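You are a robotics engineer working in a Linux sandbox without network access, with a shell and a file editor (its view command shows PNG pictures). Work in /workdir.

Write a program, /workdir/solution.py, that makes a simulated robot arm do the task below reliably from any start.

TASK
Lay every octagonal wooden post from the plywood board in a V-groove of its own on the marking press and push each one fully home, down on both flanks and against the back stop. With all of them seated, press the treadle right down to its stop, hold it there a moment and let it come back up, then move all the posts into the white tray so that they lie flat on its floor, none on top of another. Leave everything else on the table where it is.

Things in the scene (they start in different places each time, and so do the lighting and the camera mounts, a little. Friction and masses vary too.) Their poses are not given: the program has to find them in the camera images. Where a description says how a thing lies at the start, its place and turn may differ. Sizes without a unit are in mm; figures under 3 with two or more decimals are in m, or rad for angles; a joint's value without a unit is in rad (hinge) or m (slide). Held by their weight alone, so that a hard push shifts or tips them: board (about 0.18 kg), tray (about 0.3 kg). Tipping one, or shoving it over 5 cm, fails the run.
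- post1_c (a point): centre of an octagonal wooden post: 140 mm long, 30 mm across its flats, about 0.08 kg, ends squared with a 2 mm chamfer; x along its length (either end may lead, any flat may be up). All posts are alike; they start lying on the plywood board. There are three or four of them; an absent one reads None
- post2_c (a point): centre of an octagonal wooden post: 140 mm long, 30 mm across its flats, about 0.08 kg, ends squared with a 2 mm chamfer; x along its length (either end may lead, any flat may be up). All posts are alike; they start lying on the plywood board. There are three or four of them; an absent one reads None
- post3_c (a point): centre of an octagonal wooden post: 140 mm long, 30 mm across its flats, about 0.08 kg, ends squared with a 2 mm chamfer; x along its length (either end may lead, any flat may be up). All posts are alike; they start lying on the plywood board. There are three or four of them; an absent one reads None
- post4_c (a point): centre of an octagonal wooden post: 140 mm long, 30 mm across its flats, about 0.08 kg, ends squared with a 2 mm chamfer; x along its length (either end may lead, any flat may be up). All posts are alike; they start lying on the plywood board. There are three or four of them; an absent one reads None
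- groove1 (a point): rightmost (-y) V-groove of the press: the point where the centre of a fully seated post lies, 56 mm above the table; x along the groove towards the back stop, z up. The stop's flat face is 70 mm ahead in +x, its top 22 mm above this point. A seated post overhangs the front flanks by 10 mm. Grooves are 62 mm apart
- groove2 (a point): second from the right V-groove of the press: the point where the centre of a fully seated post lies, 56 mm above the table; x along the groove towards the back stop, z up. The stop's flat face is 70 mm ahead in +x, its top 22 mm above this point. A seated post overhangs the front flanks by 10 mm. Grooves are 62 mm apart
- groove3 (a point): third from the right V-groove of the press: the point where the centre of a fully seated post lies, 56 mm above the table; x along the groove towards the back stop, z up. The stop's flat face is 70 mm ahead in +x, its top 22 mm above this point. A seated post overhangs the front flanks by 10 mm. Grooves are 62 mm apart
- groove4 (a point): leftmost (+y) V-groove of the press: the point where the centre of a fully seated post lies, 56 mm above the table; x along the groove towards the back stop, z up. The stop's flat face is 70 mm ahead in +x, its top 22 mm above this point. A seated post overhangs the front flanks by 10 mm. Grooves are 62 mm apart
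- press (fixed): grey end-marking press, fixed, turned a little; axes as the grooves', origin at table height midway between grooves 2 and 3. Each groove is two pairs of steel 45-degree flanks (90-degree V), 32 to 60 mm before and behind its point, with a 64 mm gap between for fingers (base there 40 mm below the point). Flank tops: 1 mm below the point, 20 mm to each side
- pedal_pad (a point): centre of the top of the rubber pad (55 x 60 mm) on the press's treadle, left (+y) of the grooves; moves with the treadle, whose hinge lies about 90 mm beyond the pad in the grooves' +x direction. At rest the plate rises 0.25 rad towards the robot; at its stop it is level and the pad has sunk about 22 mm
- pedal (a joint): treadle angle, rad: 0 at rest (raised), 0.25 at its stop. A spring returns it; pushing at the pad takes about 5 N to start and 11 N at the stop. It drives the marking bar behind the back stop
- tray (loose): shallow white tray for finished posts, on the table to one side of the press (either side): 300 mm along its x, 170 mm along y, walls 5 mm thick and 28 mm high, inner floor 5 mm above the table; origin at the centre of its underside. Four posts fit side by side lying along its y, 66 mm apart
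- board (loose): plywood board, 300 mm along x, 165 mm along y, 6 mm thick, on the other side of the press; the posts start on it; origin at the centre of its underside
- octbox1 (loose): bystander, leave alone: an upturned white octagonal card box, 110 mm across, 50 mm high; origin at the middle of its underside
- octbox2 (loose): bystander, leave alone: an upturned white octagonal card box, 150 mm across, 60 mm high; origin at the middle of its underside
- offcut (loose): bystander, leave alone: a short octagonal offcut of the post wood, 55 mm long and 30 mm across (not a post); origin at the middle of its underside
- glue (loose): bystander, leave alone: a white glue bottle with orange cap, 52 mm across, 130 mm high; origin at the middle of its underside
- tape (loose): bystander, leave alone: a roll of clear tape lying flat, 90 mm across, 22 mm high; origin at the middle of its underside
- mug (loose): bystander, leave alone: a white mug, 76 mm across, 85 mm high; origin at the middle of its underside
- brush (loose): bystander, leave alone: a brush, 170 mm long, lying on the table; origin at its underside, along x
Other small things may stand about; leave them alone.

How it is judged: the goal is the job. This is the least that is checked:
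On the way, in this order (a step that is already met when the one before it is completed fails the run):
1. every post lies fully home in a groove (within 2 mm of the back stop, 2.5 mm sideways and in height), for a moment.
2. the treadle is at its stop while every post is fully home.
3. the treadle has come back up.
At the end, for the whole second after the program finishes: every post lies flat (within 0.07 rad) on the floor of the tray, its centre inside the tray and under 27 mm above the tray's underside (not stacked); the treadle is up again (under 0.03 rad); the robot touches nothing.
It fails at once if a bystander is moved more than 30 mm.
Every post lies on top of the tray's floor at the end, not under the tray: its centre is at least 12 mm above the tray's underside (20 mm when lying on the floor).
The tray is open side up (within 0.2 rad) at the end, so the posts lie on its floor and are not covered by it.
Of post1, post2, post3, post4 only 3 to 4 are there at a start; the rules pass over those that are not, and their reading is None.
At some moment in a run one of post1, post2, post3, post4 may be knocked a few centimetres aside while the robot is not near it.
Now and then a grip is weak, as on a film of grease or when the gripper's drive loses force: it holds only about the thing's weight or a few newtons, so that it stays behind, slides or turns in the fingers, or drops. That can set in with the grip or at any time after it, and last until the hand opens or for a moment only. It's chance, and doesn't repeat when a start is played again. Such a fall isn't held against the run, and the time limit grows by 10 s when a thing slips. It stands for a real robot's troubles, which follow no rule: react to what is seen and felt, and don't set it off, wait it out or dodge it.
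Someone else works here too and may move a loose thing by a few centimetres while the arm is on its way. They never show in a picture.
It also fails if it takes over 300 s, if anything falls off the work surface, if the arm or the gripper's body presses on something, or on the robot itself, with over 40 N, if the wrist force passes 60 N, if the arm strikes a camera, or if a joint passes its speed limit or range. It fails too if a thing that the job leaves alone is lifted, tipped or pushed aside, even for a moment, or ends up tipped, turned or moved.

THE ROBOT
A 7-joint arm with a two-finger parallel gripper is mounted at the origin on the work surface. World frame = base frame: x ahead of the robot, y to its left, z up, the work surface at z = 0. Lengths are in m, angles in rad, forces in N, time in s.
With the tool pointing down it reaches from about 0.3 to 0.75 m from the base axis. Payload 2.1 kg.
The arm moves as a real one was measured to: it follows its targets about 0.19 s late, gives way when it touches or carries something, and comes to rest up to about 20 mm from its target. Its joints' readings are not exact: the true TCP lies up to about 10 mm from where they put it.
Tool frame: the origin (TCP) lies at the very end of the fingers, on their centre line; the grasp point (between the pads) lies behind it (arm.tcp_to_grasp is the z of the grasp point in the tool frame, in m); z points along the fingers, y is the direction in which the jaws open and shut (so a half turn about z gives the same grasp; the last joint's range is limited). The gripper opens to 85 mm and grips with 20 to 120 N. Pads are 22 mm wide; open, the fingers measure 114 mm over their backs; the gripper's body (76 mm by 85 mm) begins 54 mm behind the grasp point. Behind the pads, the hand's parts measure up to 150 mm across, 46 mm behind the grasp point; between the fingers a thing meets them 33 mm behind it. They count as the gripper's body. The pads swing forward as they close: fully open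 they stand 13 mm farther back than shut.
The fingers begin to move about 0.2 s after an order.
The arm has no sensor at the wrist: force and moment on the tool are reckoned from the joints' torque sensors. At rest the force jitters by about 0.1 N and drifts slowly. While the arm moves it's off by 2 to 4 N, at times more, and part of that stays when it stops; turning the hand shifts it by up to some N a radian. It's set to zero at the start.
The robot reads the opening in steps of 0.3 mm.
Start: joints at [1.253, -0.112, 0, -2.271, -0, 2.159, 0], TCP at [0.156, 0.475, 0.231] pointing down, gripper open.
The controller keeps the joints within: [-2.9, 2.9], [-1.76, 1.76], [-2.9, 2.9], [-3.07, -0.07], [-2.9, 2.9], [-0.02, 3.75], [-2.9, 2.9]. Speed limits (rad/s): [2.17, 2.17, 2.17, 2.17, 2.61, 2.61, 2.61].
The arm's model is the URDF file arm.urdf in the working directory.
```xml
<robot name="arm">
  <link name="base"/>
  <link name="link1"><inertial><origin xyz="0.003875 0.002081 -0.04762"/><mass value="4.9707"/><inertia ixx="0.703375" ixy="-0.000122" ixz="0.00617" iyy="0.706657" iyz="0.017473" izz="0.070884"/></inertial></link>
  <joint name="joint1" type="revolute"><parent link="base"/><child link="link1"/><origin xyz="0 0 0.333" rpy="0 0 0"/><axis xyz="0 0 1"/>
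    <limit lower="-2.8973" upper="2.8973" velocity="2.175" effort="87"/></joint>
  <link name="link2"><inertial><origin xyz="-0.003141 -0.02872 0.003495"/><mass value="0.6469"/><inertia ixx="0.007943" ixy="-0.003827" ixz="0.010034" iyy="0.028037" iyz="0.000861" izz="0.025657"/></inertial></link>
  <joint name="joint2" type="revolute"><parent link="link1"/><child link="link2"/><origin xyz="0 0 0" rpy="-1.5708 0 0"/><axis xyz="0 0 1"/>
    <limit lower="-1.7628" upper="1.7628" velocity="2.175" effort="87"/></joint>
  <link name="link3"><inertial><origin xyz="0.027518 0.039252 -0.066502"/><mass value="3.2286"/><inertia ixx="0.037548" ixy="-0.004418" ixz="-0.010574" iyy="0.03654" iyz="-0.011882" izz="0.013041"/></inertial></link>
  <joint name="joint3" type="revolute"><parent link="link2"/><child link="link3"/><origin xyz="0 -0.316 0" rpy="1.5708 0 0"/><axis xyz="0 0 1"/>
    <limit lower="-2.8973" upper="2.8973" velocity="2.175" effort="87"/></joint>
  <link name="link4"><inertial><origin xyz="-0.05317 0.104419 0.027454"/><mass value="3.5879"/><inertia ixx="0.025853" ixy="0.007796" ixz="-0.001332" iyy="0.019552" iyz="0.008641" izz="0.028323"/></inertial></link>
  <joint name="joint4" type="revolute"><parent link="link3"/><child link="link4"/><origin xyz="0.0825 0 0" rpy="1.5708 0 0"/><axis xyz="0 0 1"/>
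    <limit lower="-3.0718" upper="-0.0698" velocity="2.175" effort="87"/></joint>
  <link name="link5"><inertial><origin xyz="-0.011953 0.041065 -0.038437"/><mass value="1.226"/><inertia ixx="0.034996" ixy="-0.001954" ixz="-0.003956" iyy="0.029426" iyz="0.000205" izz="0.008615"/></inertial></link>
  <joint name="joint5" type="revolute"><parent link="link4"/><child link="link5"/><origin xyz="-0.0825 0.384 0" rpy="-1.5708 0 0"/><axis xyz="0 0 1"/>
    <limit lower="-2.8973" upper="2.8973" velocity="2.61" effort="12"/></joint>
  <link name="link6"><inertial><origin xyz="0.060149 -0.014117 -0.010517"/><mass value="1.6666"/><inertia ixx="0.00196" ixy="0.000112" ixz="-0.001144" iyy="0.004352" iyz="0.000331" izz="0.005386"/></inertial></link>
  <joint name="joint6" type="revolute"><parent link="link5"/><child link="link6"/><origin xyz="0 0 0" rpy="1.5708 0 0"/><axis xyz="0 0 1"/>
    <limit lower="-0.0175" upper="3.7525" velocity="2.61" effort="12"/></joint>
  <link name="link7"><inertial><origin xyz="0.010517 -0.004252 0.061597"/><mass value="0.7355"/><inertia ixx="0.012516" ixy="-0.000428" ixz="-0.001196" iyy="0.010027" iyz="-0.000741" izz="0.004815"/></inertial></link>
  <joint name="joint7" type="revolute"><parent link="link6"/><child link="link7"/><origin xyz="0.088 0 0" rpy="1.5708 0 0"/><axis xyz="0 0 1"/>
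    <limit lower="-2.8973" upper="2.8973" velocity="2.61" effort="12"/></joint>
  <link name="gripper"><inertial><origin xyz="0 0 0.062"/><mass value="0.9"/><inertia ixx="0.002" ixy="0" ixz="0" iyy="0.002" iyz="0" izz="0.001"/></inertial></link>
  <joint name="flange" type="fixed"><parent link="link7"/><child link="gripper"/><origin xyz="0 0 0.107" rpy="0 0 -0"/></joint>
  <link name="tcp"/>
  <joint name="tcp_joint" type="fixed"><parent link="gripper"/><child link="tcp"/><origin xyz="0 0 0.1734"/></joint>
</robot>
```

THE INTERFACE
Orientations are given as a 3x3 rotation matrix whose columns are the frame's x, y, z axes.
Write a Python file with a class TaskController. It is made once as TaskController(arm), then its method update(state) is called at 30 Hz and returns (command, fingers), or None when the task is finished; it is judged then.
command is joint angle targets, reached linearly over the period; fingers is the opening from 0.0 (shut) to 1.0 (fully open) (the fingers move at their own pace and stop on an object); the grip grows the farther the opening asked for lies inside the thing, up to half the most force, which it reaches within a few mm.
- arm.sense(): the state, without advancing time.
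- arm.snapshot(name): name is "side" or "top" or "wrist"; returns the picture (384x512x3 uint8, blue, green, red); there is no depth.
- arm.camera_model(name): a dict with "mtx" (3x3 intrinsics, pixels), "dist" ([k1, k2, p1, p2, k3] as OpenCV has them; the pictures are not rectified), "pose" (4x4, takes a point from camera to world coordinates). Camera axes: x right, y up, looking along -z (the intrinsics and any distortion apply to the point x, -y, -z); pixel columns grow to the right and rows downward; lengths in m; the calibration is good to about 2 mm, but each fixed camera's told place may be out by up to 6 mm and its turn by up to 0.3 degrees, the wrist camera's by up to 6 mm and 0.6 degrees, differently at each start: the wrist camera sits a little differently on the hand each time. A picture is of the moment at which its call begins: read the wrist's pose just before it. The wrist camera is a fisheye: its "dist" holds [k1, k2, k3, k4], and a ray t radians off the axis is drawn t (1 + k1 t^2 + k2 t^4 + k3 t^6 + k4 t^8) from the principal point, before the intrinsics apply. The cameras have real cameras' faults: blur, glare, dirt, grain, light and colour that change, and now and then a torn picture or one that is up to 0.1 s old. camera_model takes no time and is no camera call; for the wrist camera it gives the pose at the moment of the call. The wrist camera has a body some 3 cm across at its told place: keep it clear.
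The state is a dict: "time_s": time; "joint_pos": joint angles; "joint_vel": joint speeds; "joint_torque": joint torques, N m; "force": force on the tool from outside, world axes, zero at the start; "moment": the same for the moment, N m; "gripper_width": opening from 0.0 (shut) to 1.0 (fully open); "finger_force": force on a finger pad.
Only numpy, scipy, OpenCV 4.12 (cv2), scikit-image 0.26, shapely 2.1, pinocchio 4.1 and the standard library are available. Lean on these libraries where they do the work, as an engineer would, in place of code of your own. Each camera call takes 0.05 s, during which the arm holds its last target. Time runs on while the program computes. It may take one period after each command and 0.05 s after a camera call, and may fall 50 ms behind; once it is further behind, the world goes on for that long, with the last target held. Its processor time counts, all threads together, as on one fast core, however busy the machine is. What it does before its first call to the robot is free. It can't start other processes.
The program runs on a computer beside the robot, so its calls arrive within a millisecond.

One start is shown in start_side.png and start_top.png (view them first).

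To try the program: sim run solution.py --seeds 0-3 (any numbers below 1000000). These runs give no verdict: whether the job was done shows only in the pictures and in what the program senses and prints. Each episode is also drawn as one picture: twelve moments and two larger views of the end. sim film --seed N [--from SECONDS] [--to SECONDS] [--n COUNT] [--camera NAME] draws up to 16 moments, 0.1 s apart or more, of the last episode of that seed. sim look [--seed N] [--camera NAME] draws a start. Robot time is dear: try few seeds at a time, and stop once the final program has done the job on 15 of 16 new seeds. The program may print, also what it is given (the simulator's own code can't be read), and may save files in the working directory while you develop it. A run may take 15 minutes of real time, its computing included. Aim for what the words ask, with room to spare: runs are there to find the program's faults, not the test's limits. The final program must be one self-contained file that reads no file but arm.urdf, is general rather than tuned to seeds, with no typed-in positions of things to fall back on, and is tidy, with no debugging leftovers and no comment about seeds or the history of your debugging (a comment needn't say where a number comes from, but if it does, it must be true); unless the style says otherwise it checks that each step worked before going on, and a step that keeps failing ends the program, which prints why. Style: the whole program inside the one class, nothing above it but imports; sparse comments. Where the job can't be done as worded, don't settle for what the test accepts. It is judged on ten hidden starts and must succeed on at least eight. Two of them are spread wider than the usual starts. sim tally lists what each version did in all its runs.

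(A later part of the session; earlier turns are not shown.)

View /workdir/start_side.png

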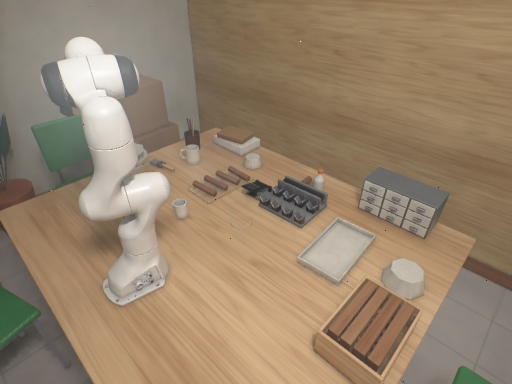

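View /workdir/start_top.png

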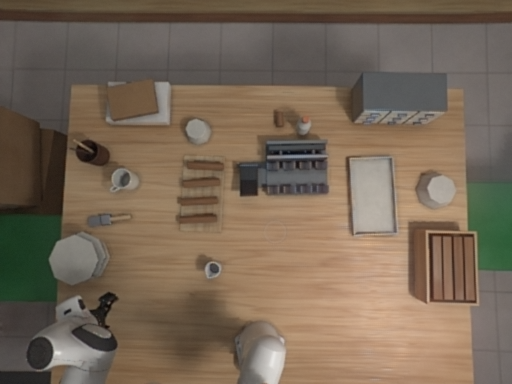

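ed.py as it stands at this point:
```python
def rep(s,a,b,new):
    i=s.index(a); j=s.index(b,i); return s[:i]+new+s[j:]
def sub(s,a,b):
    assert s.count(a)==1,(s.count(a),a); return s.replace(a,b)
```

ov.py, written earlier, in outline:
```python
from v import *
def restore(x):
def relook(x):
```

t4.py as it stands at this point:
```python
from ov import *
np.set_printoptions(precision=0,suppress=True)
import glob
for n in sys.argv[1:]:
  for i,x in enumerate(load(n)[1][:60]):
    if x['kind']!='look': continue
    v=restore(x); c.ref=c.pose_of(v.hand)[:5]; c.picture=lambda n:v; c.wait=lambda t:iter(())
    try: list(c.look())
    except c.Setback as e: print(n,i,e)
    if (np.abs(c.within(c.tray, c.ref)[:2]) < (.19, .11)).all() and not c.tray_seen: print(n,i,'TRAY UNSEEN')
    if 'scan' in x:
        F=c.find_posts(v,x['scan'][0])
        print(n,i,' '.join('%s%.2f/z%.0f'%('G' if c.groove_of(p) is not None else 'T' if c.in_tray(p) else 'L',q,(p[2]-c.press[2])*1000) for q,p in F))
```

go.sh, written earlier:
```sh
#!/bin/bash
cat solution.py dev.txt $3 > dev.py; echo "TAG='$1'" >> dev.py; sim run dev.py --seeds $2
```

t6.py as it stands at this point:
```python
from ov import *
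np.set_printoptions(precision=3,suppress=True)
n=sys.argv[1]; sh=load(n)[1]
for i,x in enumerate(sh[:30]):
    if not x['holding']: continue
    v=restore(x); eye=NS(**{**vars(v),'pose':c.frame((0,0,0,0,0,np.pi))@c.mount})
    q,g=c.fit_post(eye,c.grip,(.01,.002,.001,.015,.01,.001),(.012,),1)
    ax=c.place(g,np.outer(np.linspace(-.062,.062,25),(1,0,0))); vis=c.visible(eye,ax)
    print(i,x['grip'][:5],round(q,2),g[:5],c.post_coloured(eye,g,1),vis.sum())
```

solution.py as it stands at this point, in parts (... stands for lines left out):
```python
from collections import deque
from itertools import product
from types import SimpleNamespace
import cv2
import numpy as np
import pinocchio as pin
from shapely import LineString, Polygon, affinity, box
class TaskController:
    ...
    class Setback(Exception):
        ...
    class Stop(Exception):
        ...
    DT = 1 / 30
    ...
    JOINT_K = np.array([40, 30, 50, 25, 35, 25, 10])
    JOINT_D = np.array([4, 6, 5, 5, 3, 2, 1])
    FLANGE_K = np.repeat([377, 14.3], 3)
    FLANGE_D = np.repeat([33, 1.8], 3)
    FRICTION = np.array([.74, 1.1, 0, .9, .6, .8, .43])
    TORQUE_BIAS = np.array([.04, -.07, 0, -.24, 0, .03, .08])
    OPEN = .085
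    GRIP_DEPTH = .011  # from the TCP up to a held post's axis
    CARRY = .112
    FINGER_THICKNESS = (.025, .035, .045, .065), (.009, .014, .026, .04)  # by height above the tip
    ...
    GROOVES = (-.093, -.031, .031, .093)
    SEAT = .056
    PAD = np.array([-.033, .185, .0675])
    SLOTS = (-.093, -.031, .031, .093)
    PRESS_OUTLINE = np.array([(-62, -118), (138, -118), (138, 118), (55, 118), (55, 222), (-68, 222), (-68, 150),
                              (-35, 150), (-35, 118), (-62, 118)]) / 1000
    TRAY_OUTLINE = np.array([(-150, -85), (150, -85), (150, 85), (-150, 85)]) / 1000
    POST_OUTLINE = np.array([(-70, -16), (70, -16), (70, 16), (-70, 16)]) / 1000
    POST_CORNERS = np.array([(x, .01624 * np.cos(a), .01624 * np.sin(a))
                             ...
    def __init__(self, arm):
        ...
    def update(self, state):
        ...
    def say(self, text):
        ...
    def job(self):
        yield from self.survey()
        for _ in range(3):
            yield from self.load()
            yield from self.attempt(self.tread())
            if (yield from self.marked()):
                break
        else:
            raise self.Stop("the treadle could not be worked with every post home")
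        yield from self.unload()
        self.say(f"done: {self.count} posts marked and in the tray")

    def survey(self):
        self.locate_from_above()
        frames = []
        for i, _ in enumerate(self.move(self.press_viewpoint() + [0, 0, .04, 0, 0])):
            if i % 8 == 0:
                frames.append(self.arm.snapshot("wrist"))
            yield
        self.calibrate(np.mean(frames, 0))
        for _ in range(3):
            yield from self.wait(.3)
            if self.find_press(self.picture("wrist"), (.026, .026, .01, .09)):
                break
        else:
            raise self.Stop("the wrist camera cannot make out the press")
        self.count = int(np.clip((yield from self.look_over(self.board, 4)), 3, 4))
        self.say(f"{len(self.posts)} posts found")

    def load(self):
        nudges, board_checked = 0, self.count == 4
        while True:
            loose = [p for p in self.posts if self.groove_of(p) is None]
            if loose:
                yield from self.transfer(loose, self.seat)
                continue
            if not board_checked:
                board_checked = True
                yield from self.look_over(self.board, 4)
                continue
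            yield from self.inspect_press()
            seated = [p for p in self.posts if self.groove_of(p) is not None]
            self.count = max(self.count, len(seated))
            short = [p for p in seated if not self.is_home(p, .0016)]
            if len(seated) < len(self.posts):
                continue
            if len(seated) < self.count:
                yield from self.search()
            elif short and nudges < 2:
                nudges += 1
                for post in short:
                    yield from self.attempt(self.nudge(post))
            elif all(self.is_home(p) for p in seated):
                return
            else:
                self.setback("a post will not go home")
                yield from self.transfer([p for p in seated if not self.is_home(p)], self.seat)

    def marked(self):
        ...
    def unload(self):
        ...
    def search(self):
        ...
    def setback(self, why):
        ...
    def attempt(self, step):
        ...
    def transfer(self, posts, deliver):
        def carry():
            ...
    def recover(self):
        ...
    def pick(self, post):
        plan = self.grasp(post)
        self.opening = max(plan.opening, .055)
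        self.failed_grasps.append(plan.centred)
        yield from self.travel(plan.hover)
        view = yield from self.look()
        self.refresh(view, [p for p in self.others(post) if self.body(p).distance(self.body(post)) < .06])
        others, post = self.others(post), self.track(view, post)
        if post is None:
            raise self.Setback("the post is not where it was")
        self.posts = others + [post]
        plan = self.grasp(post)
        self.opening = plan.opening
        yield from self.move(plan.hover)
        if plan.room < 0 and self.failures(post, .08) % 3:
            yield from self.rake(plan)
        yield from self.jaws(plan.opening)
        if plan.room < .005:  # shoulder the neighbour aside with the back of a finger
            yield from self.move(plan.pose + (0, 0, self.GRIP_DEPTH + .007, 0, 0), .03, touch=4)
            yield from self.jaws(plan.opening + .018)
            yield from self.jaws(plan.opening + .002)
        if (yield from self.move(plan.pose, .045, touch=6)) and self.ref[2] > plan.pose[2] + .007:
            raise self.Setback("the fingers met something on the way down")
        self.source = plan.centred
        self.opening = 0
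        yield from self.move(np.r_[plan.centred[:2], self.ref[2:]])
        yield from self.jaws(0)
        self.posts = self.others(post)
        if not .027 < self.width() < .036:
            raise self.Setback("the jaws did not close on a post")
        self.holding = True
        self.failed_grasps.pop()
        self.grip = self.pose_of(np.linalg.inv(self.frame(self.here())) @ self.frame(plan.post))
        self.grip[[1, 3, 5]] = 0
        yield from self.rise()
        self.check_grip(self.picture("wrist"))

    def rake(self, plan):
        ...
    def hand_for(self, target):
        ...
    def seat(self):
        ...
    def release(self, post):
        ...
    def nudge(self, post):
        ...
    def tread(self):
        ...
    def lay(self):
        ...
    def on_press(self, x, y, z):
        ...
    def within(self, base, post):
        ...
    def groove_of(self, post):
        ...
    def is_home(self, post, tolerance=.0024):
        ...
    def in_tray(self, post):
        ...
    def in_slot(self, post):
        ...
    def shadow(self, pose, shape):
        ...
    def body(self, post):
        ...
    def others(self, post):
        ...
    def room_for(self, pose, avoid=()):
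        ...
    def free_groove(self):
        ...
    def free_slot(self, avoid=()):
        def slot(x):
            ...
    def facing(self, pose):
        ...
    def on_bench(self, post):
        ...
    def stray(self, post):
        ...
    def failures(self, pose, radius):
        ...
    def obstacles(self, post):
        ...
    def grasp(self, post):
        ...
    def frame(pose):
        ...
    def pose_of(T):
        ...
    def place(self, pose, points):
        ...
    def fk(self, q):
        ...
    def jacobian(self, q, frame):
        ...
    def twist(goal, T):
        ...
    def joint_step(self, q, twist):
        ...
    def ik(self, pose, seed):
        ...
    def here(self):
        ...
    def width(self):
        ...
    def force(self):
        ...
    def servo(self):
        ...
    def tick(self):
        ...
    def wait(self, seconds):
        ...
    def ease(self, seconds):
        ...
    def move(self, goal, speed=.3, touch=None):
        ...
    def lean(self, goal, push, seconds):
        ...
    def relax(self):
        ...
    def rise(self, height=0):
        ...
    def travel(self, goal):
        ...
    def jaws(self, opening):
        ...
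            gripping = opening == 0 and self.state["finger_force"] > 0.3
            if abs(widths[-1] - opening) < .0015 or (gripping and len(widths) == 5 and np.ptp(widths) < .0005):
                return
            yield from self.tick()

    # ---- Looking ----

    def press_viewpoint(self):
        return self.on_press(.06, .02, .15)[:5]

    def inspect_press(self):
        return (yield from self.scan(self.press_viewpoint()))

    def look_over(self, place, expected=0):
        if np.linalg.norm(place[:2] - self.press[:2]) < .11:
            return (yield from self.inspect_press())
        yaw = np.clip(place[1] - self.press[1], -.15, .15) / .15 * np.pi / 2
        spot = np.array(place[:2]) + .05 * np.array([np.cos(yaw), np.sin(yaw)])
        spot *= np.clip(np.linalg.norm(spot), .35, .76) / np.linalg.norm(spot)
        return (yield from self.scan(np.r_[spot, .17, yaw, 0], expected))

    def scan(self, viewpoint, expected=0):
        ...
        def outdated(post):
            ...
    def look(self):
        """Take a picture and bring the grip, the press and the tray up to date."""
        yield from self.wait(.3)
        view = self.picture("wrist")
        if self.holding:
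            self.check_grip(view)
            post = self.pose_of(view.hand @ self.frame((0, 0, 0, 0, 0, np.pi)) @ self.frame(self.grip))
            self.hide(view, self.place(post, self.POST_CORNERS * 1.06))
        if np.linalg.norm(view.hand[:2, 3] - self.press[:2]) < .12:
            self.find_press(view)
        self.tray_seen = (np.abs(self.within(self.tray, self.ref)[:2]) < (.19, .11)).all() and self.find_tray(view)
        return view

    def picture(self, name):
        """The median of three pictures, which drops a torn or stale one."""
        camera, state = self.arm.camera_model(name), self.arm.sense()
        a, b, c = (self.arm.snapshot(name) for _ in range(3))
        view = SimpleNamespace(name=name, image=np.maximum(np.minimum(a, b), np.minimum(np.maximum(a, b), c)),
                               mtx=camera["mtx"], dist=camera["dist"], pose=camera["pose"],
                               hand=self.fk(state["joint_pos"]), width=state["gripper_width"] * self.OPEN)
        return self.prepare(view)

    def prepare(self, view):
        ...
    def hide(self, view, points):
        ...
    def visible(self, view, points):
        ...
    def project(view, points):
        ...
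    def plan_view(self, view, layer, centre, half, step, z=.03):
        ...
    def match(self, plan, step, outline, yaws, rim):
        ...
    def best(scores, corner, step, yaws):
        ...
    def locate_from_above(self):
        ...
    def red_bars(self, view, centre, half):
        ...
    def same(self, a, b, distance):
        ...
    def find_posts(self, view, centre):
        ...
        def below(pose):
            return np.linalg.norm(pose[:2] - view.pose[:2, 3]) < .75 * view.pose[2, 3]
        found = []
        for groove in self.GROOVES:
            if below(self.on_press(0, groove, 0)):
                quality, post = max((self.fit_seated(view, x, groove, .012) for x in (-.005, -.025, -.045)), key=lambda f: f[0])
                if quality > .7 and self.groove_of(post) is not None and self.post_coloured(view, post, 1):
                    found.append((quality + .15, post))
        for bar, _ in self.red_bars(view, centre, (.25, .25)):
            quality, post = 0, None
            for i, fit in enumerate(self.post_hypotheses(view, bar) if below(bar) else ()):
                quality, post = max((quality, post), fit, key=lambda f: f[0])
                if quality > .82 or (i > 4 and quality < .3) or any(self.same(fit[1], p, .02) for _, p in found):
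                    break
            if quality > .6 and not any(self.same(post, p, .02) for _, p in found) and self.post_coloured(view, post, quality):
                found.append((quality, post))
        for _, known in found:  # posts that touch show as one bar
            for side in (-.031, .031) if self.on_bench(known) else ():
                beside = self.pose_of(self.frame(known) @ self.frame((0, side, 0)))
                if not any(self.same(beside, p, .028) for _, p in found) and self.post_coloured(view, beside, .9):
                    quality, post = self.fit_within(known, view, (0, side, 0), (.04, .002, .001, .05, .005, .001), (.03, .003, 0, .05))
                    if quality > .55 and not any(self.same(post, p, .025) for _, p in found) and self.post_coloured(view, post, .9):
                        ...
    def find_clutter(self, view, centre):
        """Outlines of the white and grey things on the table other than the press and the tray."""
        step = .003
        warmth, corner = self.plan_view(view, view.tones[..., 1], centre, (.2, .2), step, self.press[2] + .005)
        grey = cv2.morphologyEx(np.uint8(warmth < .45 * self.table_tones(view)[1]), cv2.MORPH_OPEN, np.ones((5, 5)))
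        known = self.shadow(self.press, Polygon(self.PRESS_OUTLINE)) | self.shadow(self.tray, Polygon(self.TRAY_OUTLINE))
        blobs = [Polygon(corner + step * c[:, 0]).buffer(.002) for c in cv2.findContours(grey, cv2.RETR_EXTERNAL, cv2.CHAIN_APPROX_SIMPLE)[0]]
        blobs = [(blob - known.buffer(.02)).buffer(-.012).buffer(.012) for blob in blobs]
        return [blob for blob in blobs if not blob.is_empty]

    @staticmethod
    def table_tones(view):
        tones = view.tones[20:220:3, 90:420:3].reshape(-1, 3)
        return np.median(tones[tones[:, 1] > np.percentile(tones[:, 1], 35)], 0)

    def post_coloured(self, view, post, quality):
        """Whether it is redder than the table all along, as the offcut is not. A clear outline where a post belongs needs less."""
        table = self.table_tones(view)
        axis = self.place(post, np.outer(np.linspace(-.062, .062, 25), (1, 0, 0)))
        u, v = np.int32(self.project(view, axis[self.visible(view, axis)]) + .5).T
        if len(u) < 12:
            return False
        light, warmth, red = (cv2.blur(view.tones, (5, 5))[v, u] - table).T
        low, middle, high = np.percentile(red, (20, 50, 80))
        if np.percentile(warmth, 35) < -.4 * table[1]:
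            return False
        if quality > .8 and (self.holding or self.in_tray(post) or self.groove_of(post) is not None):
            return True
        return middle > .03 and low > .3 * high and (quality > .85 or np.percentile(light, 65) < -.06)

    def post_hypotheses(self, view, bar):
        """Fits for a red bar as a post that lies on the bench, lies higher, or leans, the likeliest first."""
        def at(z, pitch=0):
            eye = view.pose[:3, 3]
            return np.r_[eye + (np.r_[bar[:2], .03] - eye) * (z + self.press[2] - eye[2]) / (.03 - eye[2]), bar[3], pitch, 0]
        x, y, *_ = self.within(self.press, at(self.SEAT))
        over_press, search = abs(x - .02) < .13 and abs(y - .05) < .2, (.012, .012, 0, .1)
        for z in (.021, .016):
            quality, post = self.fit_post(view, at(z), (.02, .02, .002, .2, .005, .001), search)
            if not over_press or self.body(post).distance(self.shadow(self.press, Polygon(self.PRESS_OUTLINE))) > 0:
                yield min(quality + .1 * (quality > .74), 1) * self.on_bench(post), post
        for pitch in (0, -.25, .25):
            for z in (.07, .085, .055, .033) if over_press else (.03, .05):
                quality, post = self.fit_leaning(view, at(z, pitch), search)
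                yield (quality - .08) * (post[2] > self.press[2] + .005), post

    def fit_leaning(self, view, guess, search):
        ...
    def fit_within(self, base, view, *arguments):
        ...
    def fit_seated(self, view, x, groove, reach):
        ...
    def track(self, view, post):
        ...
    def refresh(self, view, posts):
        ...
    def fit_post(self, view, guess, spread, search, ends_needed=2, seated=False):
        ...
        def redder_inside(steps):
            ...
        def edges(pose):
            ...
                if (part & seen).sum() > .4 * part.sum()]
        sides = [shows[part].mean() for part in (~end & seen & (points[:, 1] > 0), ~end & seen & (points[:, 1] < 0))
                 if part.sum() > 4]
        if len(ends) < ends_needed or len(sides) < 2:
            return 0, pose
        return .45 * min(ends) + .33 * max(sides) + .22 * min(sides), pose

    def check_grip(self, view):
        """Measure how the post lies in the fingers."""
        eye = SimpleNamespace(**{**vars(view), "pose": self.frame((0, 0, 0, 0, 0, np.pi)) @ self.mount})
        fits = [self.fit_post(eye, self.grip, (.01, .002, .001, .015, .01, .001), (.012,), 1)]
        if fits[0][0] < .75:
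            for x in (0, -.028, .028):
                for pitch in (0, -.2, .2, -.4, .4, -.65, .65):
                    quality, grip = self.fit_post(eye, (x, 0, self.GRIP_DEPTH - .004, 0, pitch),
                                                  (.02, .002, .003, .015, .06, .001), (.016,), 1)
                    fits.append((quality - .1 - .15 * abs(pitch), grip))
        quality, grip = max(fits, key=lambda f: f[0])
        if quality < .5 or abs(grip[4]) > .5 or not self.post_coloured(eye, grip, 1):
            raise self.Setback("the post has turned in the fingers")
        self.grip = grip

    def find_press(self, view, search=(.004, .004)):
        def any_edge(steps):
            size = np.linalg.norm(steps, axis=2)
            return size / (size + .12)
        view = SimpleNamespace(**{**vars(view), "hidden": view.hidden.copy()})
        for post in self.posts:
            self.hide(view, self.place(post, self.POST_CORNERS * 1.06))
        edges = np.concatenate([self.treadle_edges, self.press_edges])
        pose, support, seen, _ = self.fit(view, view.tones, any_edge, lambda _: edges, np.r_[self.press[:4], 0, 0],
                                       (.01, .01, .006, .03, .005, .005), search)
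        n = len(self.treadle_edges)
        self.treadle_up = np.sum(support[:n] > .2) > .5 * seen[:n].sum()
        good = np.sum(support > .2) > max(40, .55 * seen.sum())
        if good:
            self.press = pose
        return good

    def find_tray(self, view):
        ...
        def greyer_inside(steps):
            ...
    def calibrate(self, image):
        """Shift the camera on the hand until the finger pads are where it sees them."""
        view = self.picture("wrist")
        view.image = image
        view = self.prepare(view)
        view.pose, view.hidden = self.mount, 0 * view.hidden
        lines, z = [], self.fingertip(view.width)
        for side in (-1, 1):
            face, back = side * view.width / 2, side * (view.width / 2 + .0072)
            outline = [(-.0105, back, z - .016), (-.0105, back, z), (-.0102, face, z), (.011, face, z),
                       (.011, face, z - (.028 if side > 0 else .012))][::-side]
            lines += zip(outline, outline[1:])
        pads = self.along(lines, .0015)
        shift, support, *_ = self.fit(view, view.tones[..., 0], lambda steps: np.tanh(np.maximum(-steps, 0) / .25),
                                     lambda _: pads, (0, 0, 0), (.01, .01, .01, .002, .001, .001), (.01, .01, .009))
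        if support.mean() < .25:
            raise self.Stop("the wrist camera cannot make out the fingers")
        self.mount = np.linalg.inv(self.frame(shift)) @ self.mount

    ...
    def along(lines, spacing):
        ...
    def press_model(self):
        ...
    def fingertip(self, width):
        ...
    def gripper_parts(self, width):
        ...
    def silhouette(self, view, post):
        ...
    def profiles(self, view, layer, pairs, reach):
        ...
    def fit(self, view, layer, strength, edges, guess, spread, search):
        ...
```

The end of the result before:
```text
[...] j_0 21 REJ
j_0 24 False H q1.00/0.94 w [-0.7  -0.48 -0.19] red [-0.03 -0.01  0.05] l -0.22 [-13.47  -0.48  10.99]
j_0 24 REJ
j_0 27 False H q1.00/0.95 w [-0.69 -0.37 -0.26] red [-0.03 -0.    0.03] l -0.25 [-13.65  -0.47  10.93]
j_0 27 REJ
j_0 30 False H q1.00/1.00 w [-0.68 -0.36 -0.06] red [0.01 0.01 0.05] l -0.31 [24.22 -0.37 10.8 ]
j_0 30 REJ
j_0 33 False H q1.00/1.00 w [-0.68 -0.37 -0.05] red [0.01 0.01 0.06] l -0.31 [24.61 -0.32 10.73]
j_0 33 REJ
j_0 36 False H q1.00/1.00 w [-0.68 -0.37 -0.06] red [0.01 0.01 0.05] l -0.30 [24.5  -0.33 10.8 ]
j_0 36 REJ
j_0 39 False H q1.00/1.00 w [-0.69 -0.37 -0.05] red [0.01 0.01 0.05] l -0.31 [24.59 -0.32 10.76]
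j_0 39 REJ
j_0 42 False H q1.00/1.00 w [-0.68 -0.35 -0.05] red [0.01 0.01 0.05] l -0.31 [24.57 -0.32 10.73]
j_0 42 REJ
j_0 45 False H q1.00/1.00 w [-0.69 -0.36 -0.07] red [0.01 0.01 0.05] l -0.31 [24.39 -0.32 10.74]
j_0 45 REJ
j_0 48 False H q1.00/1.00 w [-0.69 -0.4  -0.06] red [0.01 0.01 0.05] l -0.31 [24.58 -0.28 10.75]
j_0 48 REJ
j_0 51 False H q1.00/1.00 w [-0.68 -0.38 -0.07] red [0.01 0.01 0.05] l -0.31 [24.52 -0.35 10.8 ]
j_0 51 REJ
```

```bash
cd /workdir && python3 - <<'E'
from ed import *
s=open('solution.py').read()
s=rep(s,"    def post_coloured(","    def post_hypotheses(",'''    def colours(self, view, post):
        """Lightness, warmth and redness along a post's axis, against the table's."""
        axis = self.place(post, np.outer(np.linspace(-.062, .062, 25), (1, 0, 0)))
        shown = self.visible(view, axis)
        if shown.sum() < 12:
            return np.full((3, 1), -1)
        u, v = np.int32(self.project(view, axis[shown]) + .5).T
        table = self.table_tones(view)
        return (cv2.blur(view.tones, (5, 5))[v, u] - table).T / np.array([[1], [table[1]], [1]])

    def wooden(self, view, post):
        return np.percentile(self.colours(view, post)[1], 35) > -.4

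    def red_throughout(self, view, post):
        low, middle, high = np.percentile(self.colours(view, post)[2], (20, 50, 80))
        return middle > .03 and low > .3 * high and self.wooden(view, post)

    def credible(self, view, post, quality):
        """The poorer the outline, the more the colour must bear it out. The offcut is red for part of the length only."""
        light, _, red = self.colours(view, post)
        if quality > .9 and np.percentile(red, 80) > .015:
            return True
        if quality > .8 and (self.in_tray(post) or self.groove_of(post) is not None):
            return self.wooden(view, post)
        return self.red_throughout(view, post) and (quality > .85 or np.percentile(light, 65) < -.06)

''')
s=sub(s,"self.groove_of(post) is not None and self.post_coloured(view, post, 1):","self.groove_of(post) is not None and self.credible(view, post, quality + .15):")
s=sub(s,"and self.post_coloured(view, post, quality):","and self.credible(view, post, quality):")
s=sub(s,"self.post_coloured(view, beside, .9)","self.red_throughout(view, beside)")
s=sub(s,"self.post_coloured(view, post, .9)","self.red_throughout(view, post)")
s=sub(s,"if quality < .5 or abs(grip[4]) > .5 or not self.post_coloured(eye, grip, 1):","if quality < .5 or abs(grip[4]) > .5 or (quality < .65 and not self.wooden(eye, grip)):")
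s=sub(s,"""        plan = self.grasp(post)
        self.opening = plan.opening
        yield from self.move(plan.hover)
""","""        self.failed_grasps.pop()
        plan = self.grasp(post)
        self.failed_grasps.append(plan.centred)
        self.opening = plan.opening
        yield from self.move(plan.hover)
""")
s=sub(s,"""        self.failed_grasps.append(plan.centred)
        yield from self.travel(plan.hover)""","""        self.failed_grasps.append(plan.centred)  # until it has worked
        yield from self.travel(plan.hover)""")
s=sub(s,"""    def press_viewpoint(self):
        return self.on_press(.06, .02, .15)[:5]
""","""    def sidestep(self):
        \"\"\"After a setback the camera looks from a little aside, so that glare and dirt cover something else.\"\"\"
        return (0, .03, -.03)[self.setbacks % 3]

    def press_viewpoint(self):
        return self.on_press(.06, .02 + self.sidestep(), .15)[:5]
""")
s=sub(s,"spot = np.array(place[:2]) + .05 * np.array([np.cos(yaw), np.sin(yaw)])","spot = self.place((*place[:2], 0, yaw), np.array([.05, self.sidestep(), 0]))[:2]")
s=sub(s,"""                yield from self.look_over(self.board, 4)
                continue""","""                yield from self.look_over(self.board[:2] + (.015, .025), 4)
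                continue""")
s=sub(s,"""                break
        else:
            raise self.Stop("the treadle could""","""                break
            self.setback("the marking is not confirmed")
        else:
            raise self.Stop("the treadle could""")
s=sub(s,"""        blobs = [Polygon(corner + step * c[:, 0]).buffer(.002) for c in cv2.findContours(grey, cv2.RETR_EXTERNAL, cv2.CHAIN_APPROX_SIMPLE)[0]]
""","""        contours, _ = cv2.findContours(grey, cv2.RETR_EXTERNAL, cv2.CHAIN_APPROX_SIMPLE)
        blobs = [Polygon(corner + step * contour[:, 0]).buffer(.002) for contour in contours]
""")
s=sub(s,"""np.r_[self.press[:4], 0, 0],
                                       (.01""","""np.r_[self.press[:4], 0, 0],
                                          (.01""")
s=sub(s,"""                                     lambda _: pads""","""                                      lambda _: pads""")
open('solution.py','w').write(s)
E
cat > t8.py <<'E'
from ov import *
np.set_printoptions(precision=0,suppress=True)
for n in sys.argv[1:]:
  for i,x in enumerate(load(n)[1][:60]):
    v=restore(x)
    if x['holding']:
        try: c.check_grip(v)
        except c.Setback: print(n,i,'REJ')
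E
python3 t4.py i_0 i_1 i_2 i_3 h_0 h_1 h_2 h_3 > n1.out &  python3 t4.py f_0 f_1 f_2 f_3 f_4 f_5 g_0 g_1 g_2 g_3 > n2.out; wait; diff new.out n1.out; diff new2.out n2.out; python3 t8.py e_0 e_1 e_2 f_0 f_1 f_2 f_3 f_4 f_5 g_0 g_1 g_2 g_3 h_0 h_1 h_2 h_3 i_0 i_1 i_2 i_3 j_0
```

```text
19,21d18
< f_3 6 the post has turned in the fingers
< f_3 12 the post has turned in the fingers
< f_3 15 the post has turned in the fingers
23d19
< f_3 19 the post has turned in the fingers
h_3 26 REJ
h_3 31 REJ
h_3 36 REJ
h_3 37 REJ
h_3 42 REJ
```

```bash
cd /workdir && sim run solution.py --seeds 102,104-108 2>&1 | cut -c1-220 || true
```

```text
seed 102: ran (170.9 s, 5.73 s of it while the program computed)
  peaks (forces smoothed over 0.04 s; joint_speed as a share of its limit): {'wrist_N': 28.44, 'joint_speed': 0.55}; upsets: ['tray was moved 26 mm at 1.6 s', 'post3 knocked at 12.0 s']
  printed:
      5.5 s  3 posts found
     21.9 s  the fingers met something on the way down
     30.4 s  a post had to be moved to make room for the fingers
     38.8 s  the post has turned in the fingers
     50.0 s  the post has turned in the fingers
     61.3 s  the post has turned in the fingers
     72.5 s  the post has turned in the fingers
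    121.3 s  treadle down 23.5 mm under 27.0 N, the last 7 N moved it 0.2 mm
    129.7 s  the post slipped from the fingers
    169.1 s  done: 3 posts marked and in the tray
seed 104: ran (102.46 s, 3.76 s of it while the program computed)
  peaks (forces smoothed over 0.04 s; joint_speed as a share of its limit): {'wrist_N': 28.59, 'joint_speed': 0.55}; upsets: ['post1 knocked at 31.7 s']
  printed:
      5.7 s  3 posts found
     54.7 s  treadle down 22.8 mm under 28.8 N, the last 7 N moved it 0.2 mm
     63.2 s  the post slipped from the fingers
    100.7 s  done: 3 posts marked and in the tray
seed 105: ran (103.12 s, 2.78 s of it while the program computed)
  peaks (forces smoothed over 0.04 s; joint_speed as a share of its limit): {'wrist_N': 29.25, 'joint_speed': 0.51}; upsets: ['post3 knocked at 43.8 s', 'tray was moved 29 mm at 56.9 s']
  printed:
      5.2 s  3 posts found
     60.4 s  treadle down 22.8 mm under 30.0 N, the last 7 N moved it 0.2 mm
    101.5 s  done: 3 posts marked and in the tray
seed 106: ran (126.06 s, 1.51 s of it while the program computed)
  peaks (forces smoothed over 0.04 s; joint_speed as a share of its limit): {'wrist_N': 29.51, 'joint_speed': 0.54}; upsets: ['post2 knocked at 48.1 s']
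  printed:
      5.4 s  4 posts found
     36.8 s  the post slipped from the fingers
     53.5 s  the post is not where it was
     74.6 s  treadle down 21.8 mm under 28.1 N, the last 7 N moved it 0.2 mm
    124.5 s  done: 4 posts marked and in the tray
seed 107: ran (124.94 s, 2.14 s of it while the program computed)
  peaks (forces smoothed over 0.04 s; joint_speed as a share of its limit): {'wrist_N': 28.01, 'joint_speed': 0.49}; upsets: ['post2 knocked at 54.8 s']
  printed:
      6.9 s  4 posts found
     25.5 s  the post slipped from the fingers
     72.7 s  treadle down 22.9 mm under 27.4 N, the last 7 N moved it 0.2 mm
    123.2 s  done: 4 posts marked and in the tray
seed 108: ran (124.97 s, 2.17 s of it while the program computed)
  peaks (forces smoothed over 0.04 s; joint_speed as a share of its limit): {'wrist_N': 28.31, 'joint_speed': 0.5}; upsets: ['tray was moved 27 mm at 12.8 s', 'post2 knocked at 69.1 s']
  printed:
      5.5 s  4 posts found
     64.1 s  treadle down 22.8 mm under 28.5 N, the last 7 N moved it 0.3 mm
    109.0 s  the post slipped from the fingers
    123.2 s  done: 4 posts marked and in the tray
seed 102 drawn, picture: /workdir/pics/film_42_102.png
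seed 104 drawn, picture: /workdir/pics/film_42_104.png
seed 105 drawn, picture: /workdir/pics/film_42_105.png
seed 106 drawn, picture: /workdir/pics/film_42_106.png
seed 107 drawn, picture: /workdir/pics/film_42_107.png
seed 108 drawn, picture: /workdir/pics/film_42_108.png
6 run
```

```bash
cd /workdir && ./go.sh k 102 | head -16; cut -c1-210 d/k_0.txt | sed -n 18,50p; sed -i 's/c.post_coloured(eye,g,1)/c.wooden(eye,g)/' t6.py; python3 t6.py k_0
```

```text
seed 102: ran (105.09 s, 3.08 s of it while the program computed)
  peaks (forces smoothed over 0.04 s; joint_speed as a share of its limit): {'wrist_N': 28.65, 'joint_speed': 0.55}; upsets: ['tray was moved 26 mm at 1.6 s', 'post3 knocked at 25.7 s']
  printed:
      5.5 s  3 posts found
     10.5 s  the post slipped from the fingers
     62.3 s  treadle down 23.3 mm under 27.4 N, the last 7 N moved it 0.2 mm
    103.0 s  done: 3 posts marked and in the tray
    saved k_0
seed 102 drawn, picture: /workdir/pics/film_43_102.png
1 run
 14.9       loose [ 488.7 -318.7   22.3 1481.8    1.3]
 20.6 look#8 at [509.6  53.8  95.9  78.   -0. ] press [520.8 -40.4   2.4  79.9  -1.9  -1. ] tray [440. 325.   0.  60.] False grip [-0.5 -0.6 11.   6.4  0.1] known 2
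 27.6 look#9 at [  416.1  -314.6    58.4 -1619.6     0. ] press [520.8 -40.4   2.4  79.9  -1.9  -1. ] tray [440. 325.   0.  60.] False grip  known 3
 27.6       loose [ 416.1 -316.5   22.4 1522.1    1.9]
 33.2 look#11 at [513.3  -9.5  97.3  78.4  -0. ] press [522.2 -40.7   1.5  80.8  -2.1   2.5] tray [440. 325.   0.  60.] False grip [-1.4 -0.5 11.1  0.4  0.8] known 2
 40.5 look#12 at [  558.8  -318.5    58.3 -1606.8     0. ] press [522.2 -40.7   1.5  80.8  -2.1   2.5] tray [440. 325.   0.  60.] False grip  known 3
 40.5       loose [ 557.9 -316.9   22.6 1529.8    1.1]
 46.5 look#14 at [517.7 -71.8  96.4  80.4  -0. ] press [523.6 -41.1   2.   81.2  -1.4   4.4] tray [440. 325.   0.  60.] False grip [ 0.7 -0.6 11.  -3.   1.6] known 2
 52.8 look#15 at [  535.   -329.5   170.  -1570.8     0. ] press [523.6 -41.1   2.   81.2  -1.4   4.4] tray [440. 325.   0.  60.] False grip  known 3
 52.8       loose [ 532.8  -81.9   67.4   -2.3 -148. ] q 0.92
 55.2 look#16 at [579.1  12.9 152.3  81.2   0. ] press [522.  -39.6   1.2  79.5   0.6   1.9] tray [440. 325.   0.  60.] False grip  known 3
 55.2       groove [-0.8 -0.6  0.  -1.8 -0.2] q 1.15
 55.2       groove [-0.6 -0.6  0.   0.6 -0.1] q 1.15
 55.2       groove [-0.2  0.2 -0.  -2.7 -0. ] q 1.15
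 56.6 look#17 at [577.9  14.8 151.2  79.5   0. ] press [522.  -39.5   1.   79.5  -0.2   1.6] tray [440. 325.   0.  60.] False grip  known 3
 56.6       groove [-0.6 -0.6  0.  -1.8 -0.2] q 1.15
 56.6       groove [-0.8 -1.   0.  -1.1 -0.1] q 1.15
 56.6       groove [-0.4 -0.3  0.  -1.   0. ] q 1.15
 62.3 SAY treadle down 23.3 mm under 27.4 N, the last 7 N moved it 0.2 mm
 65.6 look#18 at [577.8  14.8 151.1  79.5   0. ] press [522.  -39.6   1.   79.2   0.1   1.5] tray [440. 325.   0.  60.] False grip  known 3
 65.6       groove [-0.7 -0.7  0.  -2.  -0.2] q 1.15
 65.6       groove [-0.8 -0.7  0.  -0.4 -0. ] q 1.15
 65.6       groove [-0.4  0.2  0.  -2.3 -0. ] q 1.15
 68.0 look#19 at [523.9 -71.3  93.   77.2   0. ] press [523.3 -41.    2.   80.6  -0.9   4.9] tray [440. 325.   0.  60.] False grip  known 3
 68.0       groove [-0.   0.2 -0.   0.3 -0. ]
 68.0       groove [-0.1 -0.4 -0.  -2.6 -0.2]
 74.2 look#21 at [ 346.6  319.4   57.5 1630.9   -0. ] press [523.3 -41.    2.   80.6  -0.9   4.9] tray [420.7 332.    2.6   2.5] True grip [-0.1 -0.8 10.1 -2.4 -4.9] known 2
 76.6 look#22 at [ 327.   331.9   60.5 1575.7   -0. ] press [523.3 -41.    2.   80.6  -0.9   4.9] tray [420.  332.    2.8   1.7] True grip [-0.1 -0.8  9.8 -2.4 -6.2] known 2
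 81.9 look#23 at [514.3  53.1  93.1  76.8   0. ] press [520.8 -40.5   2.2  80.   -1.5   1.3] tray [420.  332.    2.8   1.7] False grip  known 3
 81.9       groove [-0.1 -0.1 -0.   0.   0. ]
 81.9       groove [ 0.1 -0.2  0.  -2.6 -0.1]
 87.5 look#25 at [ 388.4  331.7   67.3 1574.4   -0. ] press [520.8 -40.5   2.2  80.   -1.5   1.3] tray [421.  332.7   2.3   2.1] True grip [ 0.3 -0.5 10.2 -2.7 -3.7] known 2
 87.5       tray [  -93.8     0.7    19.5 -1561.8     0.2]
7 [-0.001  0.     0.011  0.    -0.   ] 1.0 [-0.    -0.001  0.011  0.002 -0.   ] True 17
8 [-0.    -0.001  0.011  0.002 -0.   ] 1.0 [-0.001 -0.001  0.011  0.006  0.   ] True 17
10 [-0.001  0.     0.011  0.    -0.   ] 0.95 [-0.001 -0.     0.011  0.002  0.   ] False 17
11 [-0.001 -0.     0.011  0.002  0.   ] 0.98 [-0.001 -0.     0.011  0.     0.001] True 17
13 [0.    0.    0.011 0.    0.001] 0.92 [ 0.001 -0.001  0.011  0.     0.002] False 17
14 [ 0.001 -0.001  0.011  0.     0.002] 1.0 [ 0.001 -0.001  0.011 -0.003  0.002] True 17
20 [ 0.     0.     0.011  0.    -0.001] 1.0 [-0.    -0.001  0.01  -0.    -0.002] True 17
21 [-0.    -0.001  0.01  -0.    -0.002] 1.0 [-0.    -0.001  0.01  -0.002 -0.005] True 17
22 [-0.    -0.001  0.01  -0.002 -0.005] 1.0 [-0.    -0.001  0.01  -0.002 -0.006] True 17
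24 [ 0.001  0.     0.011  0.    -0.001] 1.0 [ 0.    -0.001  0.011 -0.002 -0.002] True 17
25 [ 0.    -0.001  0.011 -0.002 -0.002] 1.0 [ 0.    -0.001  0.01  -0.003 -0.004] True 17
27 [ 0.     0.     0.011  0.    -0.002] 1.0 [ 0.    -0.001  0.011  0.001 -0.003] True 17
28 [ 0.    -0.001  0.011  0.001 -0.003] 1.0 [ 0.    -0.001  0.01  -0.    -0.005] True 17
```

```bash
cd /workdir && ./go.sh k 102 | head -16; python3 t6.py k_1
```

```text
seed 102: ran (204.15 s, 6.23 s of it while the program computed)
  peaks (forces smoothed over 0.04 s; joint_speed as a share of its limit): {'wrist_N': 28.6, 'joint_speed': 0.55}; upsets: ['tray was moved 26 mm at 1.6 s', 'post3 knocked at 12.0 s']
  printed:
      5.5 s  3 posts found
     22.0 s  the fingers met something on the way down
     30.5 s  a post had to be moved to make room for the fingers
     38.8 s  the post has turned in the fingers
     50.0 s  the post has turned in the fingers
     61.3 s  the post has turned in the fingers
     72.5 s  the post has turned in the fingers
     83.8 s  the post has turned in the fingers
     95.0 s  the post has turned in the fingers
    106.2 s  the post has turned in the fingers
    117.5 s  the post has turned in the fingers
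    161.0 s  treadle down 23.3 mm under 27.3 N, the last 7 N moved it 0.2 mm
    201.8 s  done: 3 posts marked and in the tray
5 [-0.001  0.     0.011  0.    -0.   ] 1.0 [-0.001 -0.     0.011 -0.001  0.   ] True 17
6 [-0.001 -0.     0.011 -0.001  0.   ] 0.98 [-0.001 -0.     0.011 -0.001  0.001] True 17
12 [-0.012  0.     0.011  0.     0.   ] 0.61 [-0.012 -0.001  0.011  0.009  0.001] False 19
15 [-0.025  0.     0.011  0.    -0.002] 0.59 [-0.024 -0.     0.011  0.002 -0.002] False 22
18 [-0.012  0.     0.011  0.    -0.002] 0.53 [-0.012 -0.001  0.011  0.007 -0.002] False 19
21 [-0.013  0.     0.011  0.     0.001] 0.56 [-0.012 -0.001  0.011  0.011  0.001] False 19
24 [-0.012  0.     0.011  0.    -0.   ] 0.58 [-0.012 -0.     0.011  0.008  0.   ] False 19
27 [-0.013  0.     0.011  0.    -0.   ] 0.62 [-0.013 -0.     0.011  0.007  0.001] False 19
```

```bash
cd /workdir && python3 ov.py k_1 12,15,18,21
```

View /workdir/m.png

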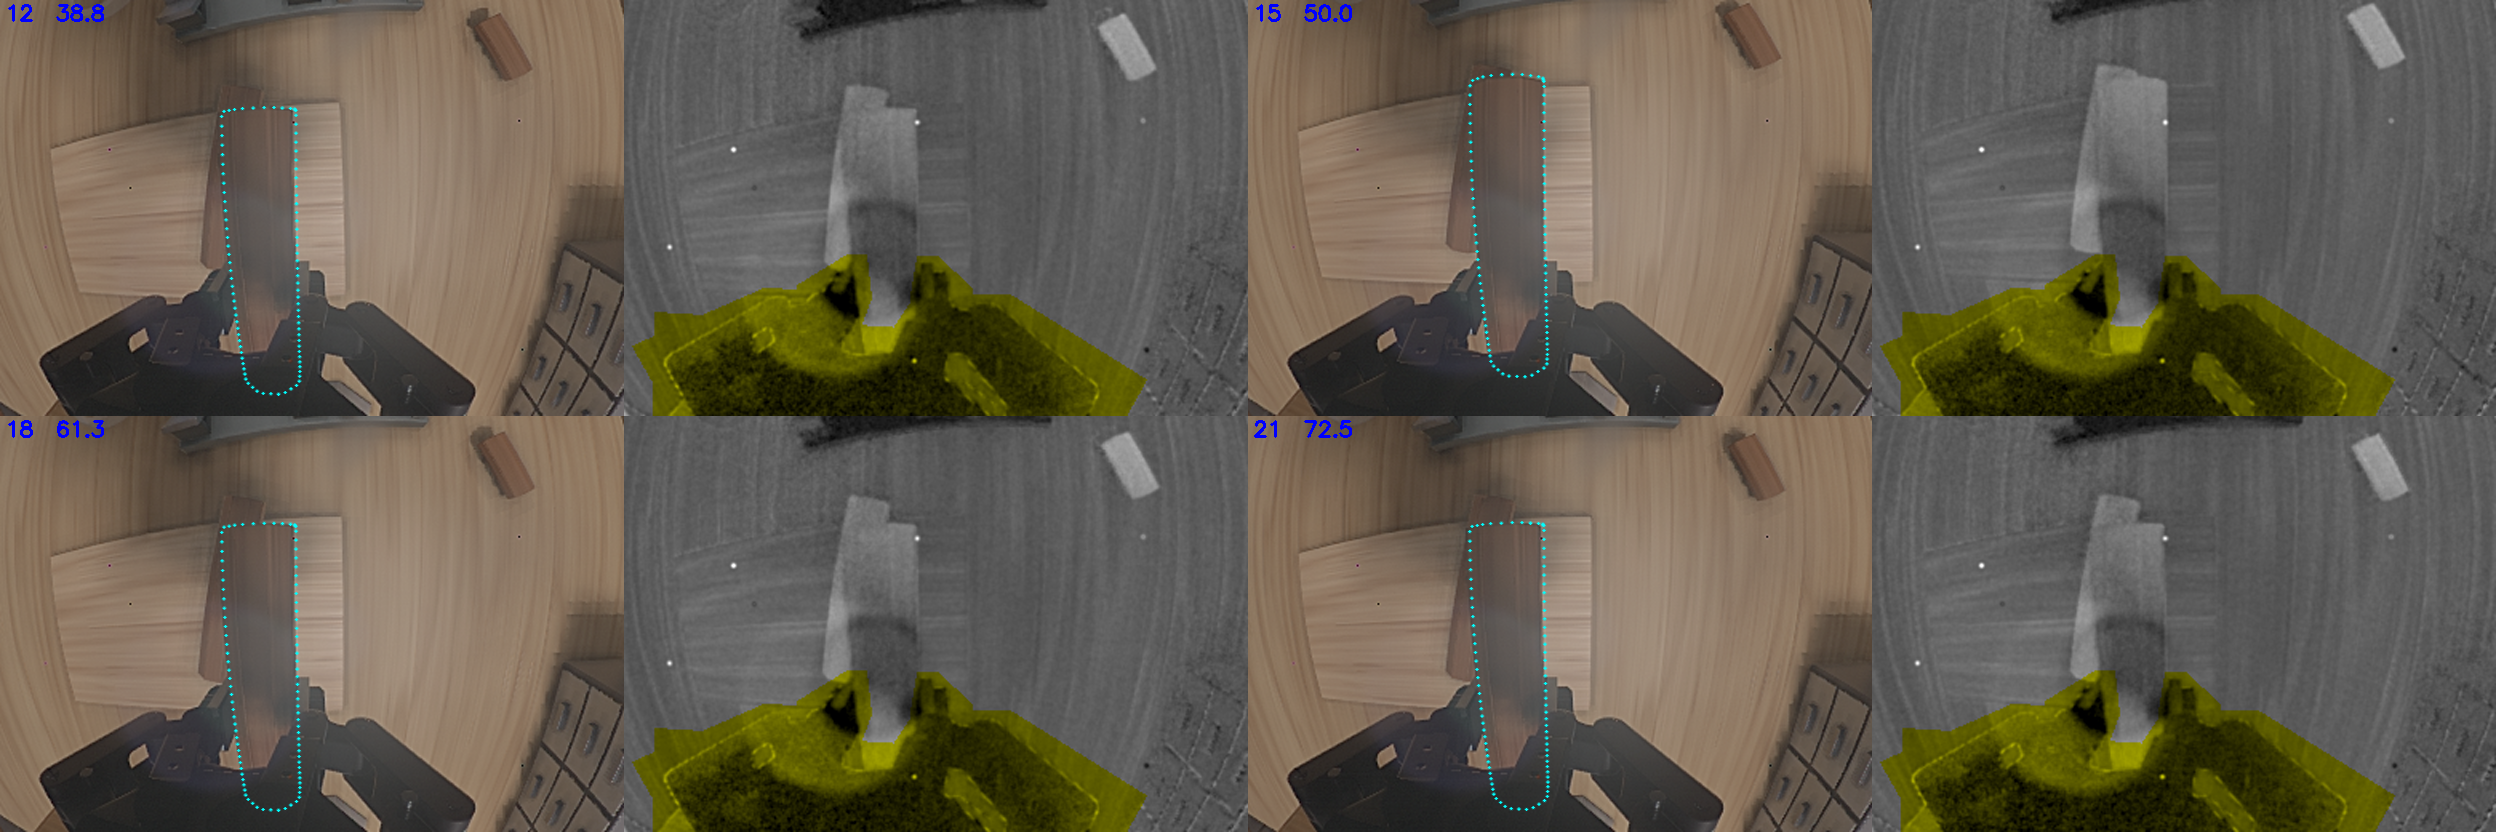

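```bash
cd /workdir && python3 - <<'E'
from ed import *
s=open('solution.py').read()
s=sub(s,"""        self.check_grip(self.picture("wrist"))
""","""        yield from self.check_grip()
""")
s=sub(s,"""        view = self.picture("wrist")
        if self.holding:
            self.check_grip(view)
""","""        view = (yield from self.check_grip()) if self.holding else self.picture("wrist")
        if self.holding:
""")
s=sub(s,'''    def check_grip(self, view):
        """Measure how the post lies in the fingers."""
''','''    def measure_grip(self, view):
        """Find how the post lies in the fingers. Returns whether it could be made out and lies level enough."""
''')
s=sub(s,"""        if quality < .5 or abs(grip[4]) > .5 or (quality < .65 and not self.wooden(eye, grip)):
            raise self.Setback("the post has turned in the fingers")
        self.grip = grip
""","""        good = quality > (.5 if self.wooden(eye, grip) else .65) and abs(grip[4]) < .5
        if good:
            self.grip = grip
        return good
""")
s=sub(s,'''    def picture(self, name):''','''    def check_grip(self):
        """If the held post is unclear, try once more against another background. Returns a picture from here."""
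        view, here = self.picture("wrist"), self.ref
        if self.measure_grip(view):
            return view
        yield from self.rise(self.CARRY + .04)
        yield from self.move(self.ref - (0, 0, 0, np.copysign(.6, here[3]), 0))
        if not self.measure_grip(self.picture("wrist")):
            raise self.Setback("the post has turned in the fingers")
        yield from self.travel(here)
        yield from self.wait(.3)
        return self.picture("wrist")

    def picture(self, name):''')
open('solution.py','w').write(s)
E
./go.sh l 102 | head -16; ./go.sh m 22-25 drop.txt | cut -c1-200
```

```text
seed 102: ran (117.45 s, 3.57 s of it while the program computed)
  peaks (forces smoothed over 0.04 s; joint_speed as a share of its limit): {'wrist_N': 28.42, 'joint_speed': 0.55}; upsets: ['tray was moved 26 mm at 1.6 s', 'post3 knocked at 12.0 s']
  printed:
      5.5 s  3 posts found
     22.1 s  the fingers met something on the way down
     30.6 s  a post had to be moved to make room for the fingers
     74.6 s  treadle down 23.6 mm under 28.2 N, the last 7 N moved it 0.2 mm
    115.4 s  done: 3 posts marked and in the tray
    saved l_0
seed 102 drawn, picture: /workdir/pics/film_45_102.png
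1 run
seed 22: ran (121.45 s, 3.53 s of it while the program computed)
  peaks (forces smoothed over 0.04 s; joint_speed as a share of its limit): {'wrist_N': 27.76, 'joint_speed': 0.54}
  printed:
      5.6 s  4 posts found
     38.5 s  TEST drop at [ 564.5 -117.2  115.4  -75.7    0. ]
     39.0 s  the post slipped from the fingers
     55.6 s  nudge [ -8.5 -31.2  56.   -0.9  -0.2  -0. ]
     68.8 s  treadle down 23.7 mm under 27.1 N, the last 7 N moved it 0.2 mm
    119.4 s  done: 4 posts marked and in the tray
    saved m_2
seed 23: ran (108.96 s, 5.53 s of it while the program computed)
  peaks (forces smoothed over 0.04 s; joint_speed as a share of its limit): {'wrist_N': 28.63, 'joint_speed': 0.53}; upsets: ['tray was moved 27 mm at 12.9 s', 'post4 knocked at 43.1 s']
  printed:
      5.6 s  3 posts found
     26.1 s  TEST drop at [502.1  54.  114.2 161.6  -0. ]
     26.7 s  the post slipped from the fingers
     46.8 s  nudge [-2.2 30.4 56.   3.5 -0.1 -0. ]
     52.6 s  nudge [-12.6 -31.8  56.1  -0.1  -0.   -0. ]
     65.0 s  treadle down 22.8 mm under 28.6 N, the last 7 N moved it 0.3 mm
    100.2 s  TEST drop at [  523.   -246.1   113.9 -1627.4     0. ]
    100.7 s  the post slipped from the fingers
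    107.0 s  done: 3 posts marked and in the tray
    saved m_0
seed 24: ran (145.97 s, 5.67 s of it while the program computed)
  peaks (forces smoothed over 0.04 s; joint_speed as a share of its limit): {'wrist_N': 29.56, 'joint_speed': 0.56}; upsets: ['tray was moved 35 mm at 13.3 s', 'post2 knocked at 32.8 s']
  printed:
      5.8 s  4 posts found
     35.0 s  the post is not where it was
     46.0 s  TEST drop at [518.4 -79.1 112.7 -25.4   0. ]
     46.5 s  the post slipped from the fingers
     63.3 s  nudge [-5.6 30.8 56.  -3.4 -0.  -0. ]
     76.7 s  treadle down 21.8 mm under 29.1 N, the last 7 N moved it 0.2 mm
    112.2 s  TEST drop at [  472.8  -370.8   114.3 -1505.8    -0. ]
    112.7 s  the post slipped from the fingers
    129.3 s  the post slipped from the fingers
    143.9 s  done: 4 posts marked and in the tray
    saved m_3
seed 25: ran (123.53 s, 2.85 s of it while the program computed)
  peaks (forces smoothed over 0.04 s; joint_speed as a share of its limit): {'wrist_N': 28.86, 'joint_speed': 0.56}
  printed:
      6.0 s  4 posts found
     13.1 s  TEST drop at [ 531.3 -165.1  114.   188.     0. ]
     13.7 s  the post slipped from the fingers
     72.9 s  treadle down 22.5 mm under 29.0 N, the last 7 N moved it 0.2 mm
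    117.4 s  TEST drop at [  566.8  -415.2    95.3 -1554.5     0. ]
    117.9 s  the post slipped from the fingers
    121.5 s  done: 4 posts marked and in the tray
    saved m_1
seed 22 drawn, picture: /workdir/pics/film_49_22.png
seed 23 drawn, picture: /workdir/pics/film_49_23.png
seed 24 drawn, picture: /workdir/pics/film_49_24.png
seed 25 drawn, picture: /workdir/pics/film_49_25.png
4 run
```

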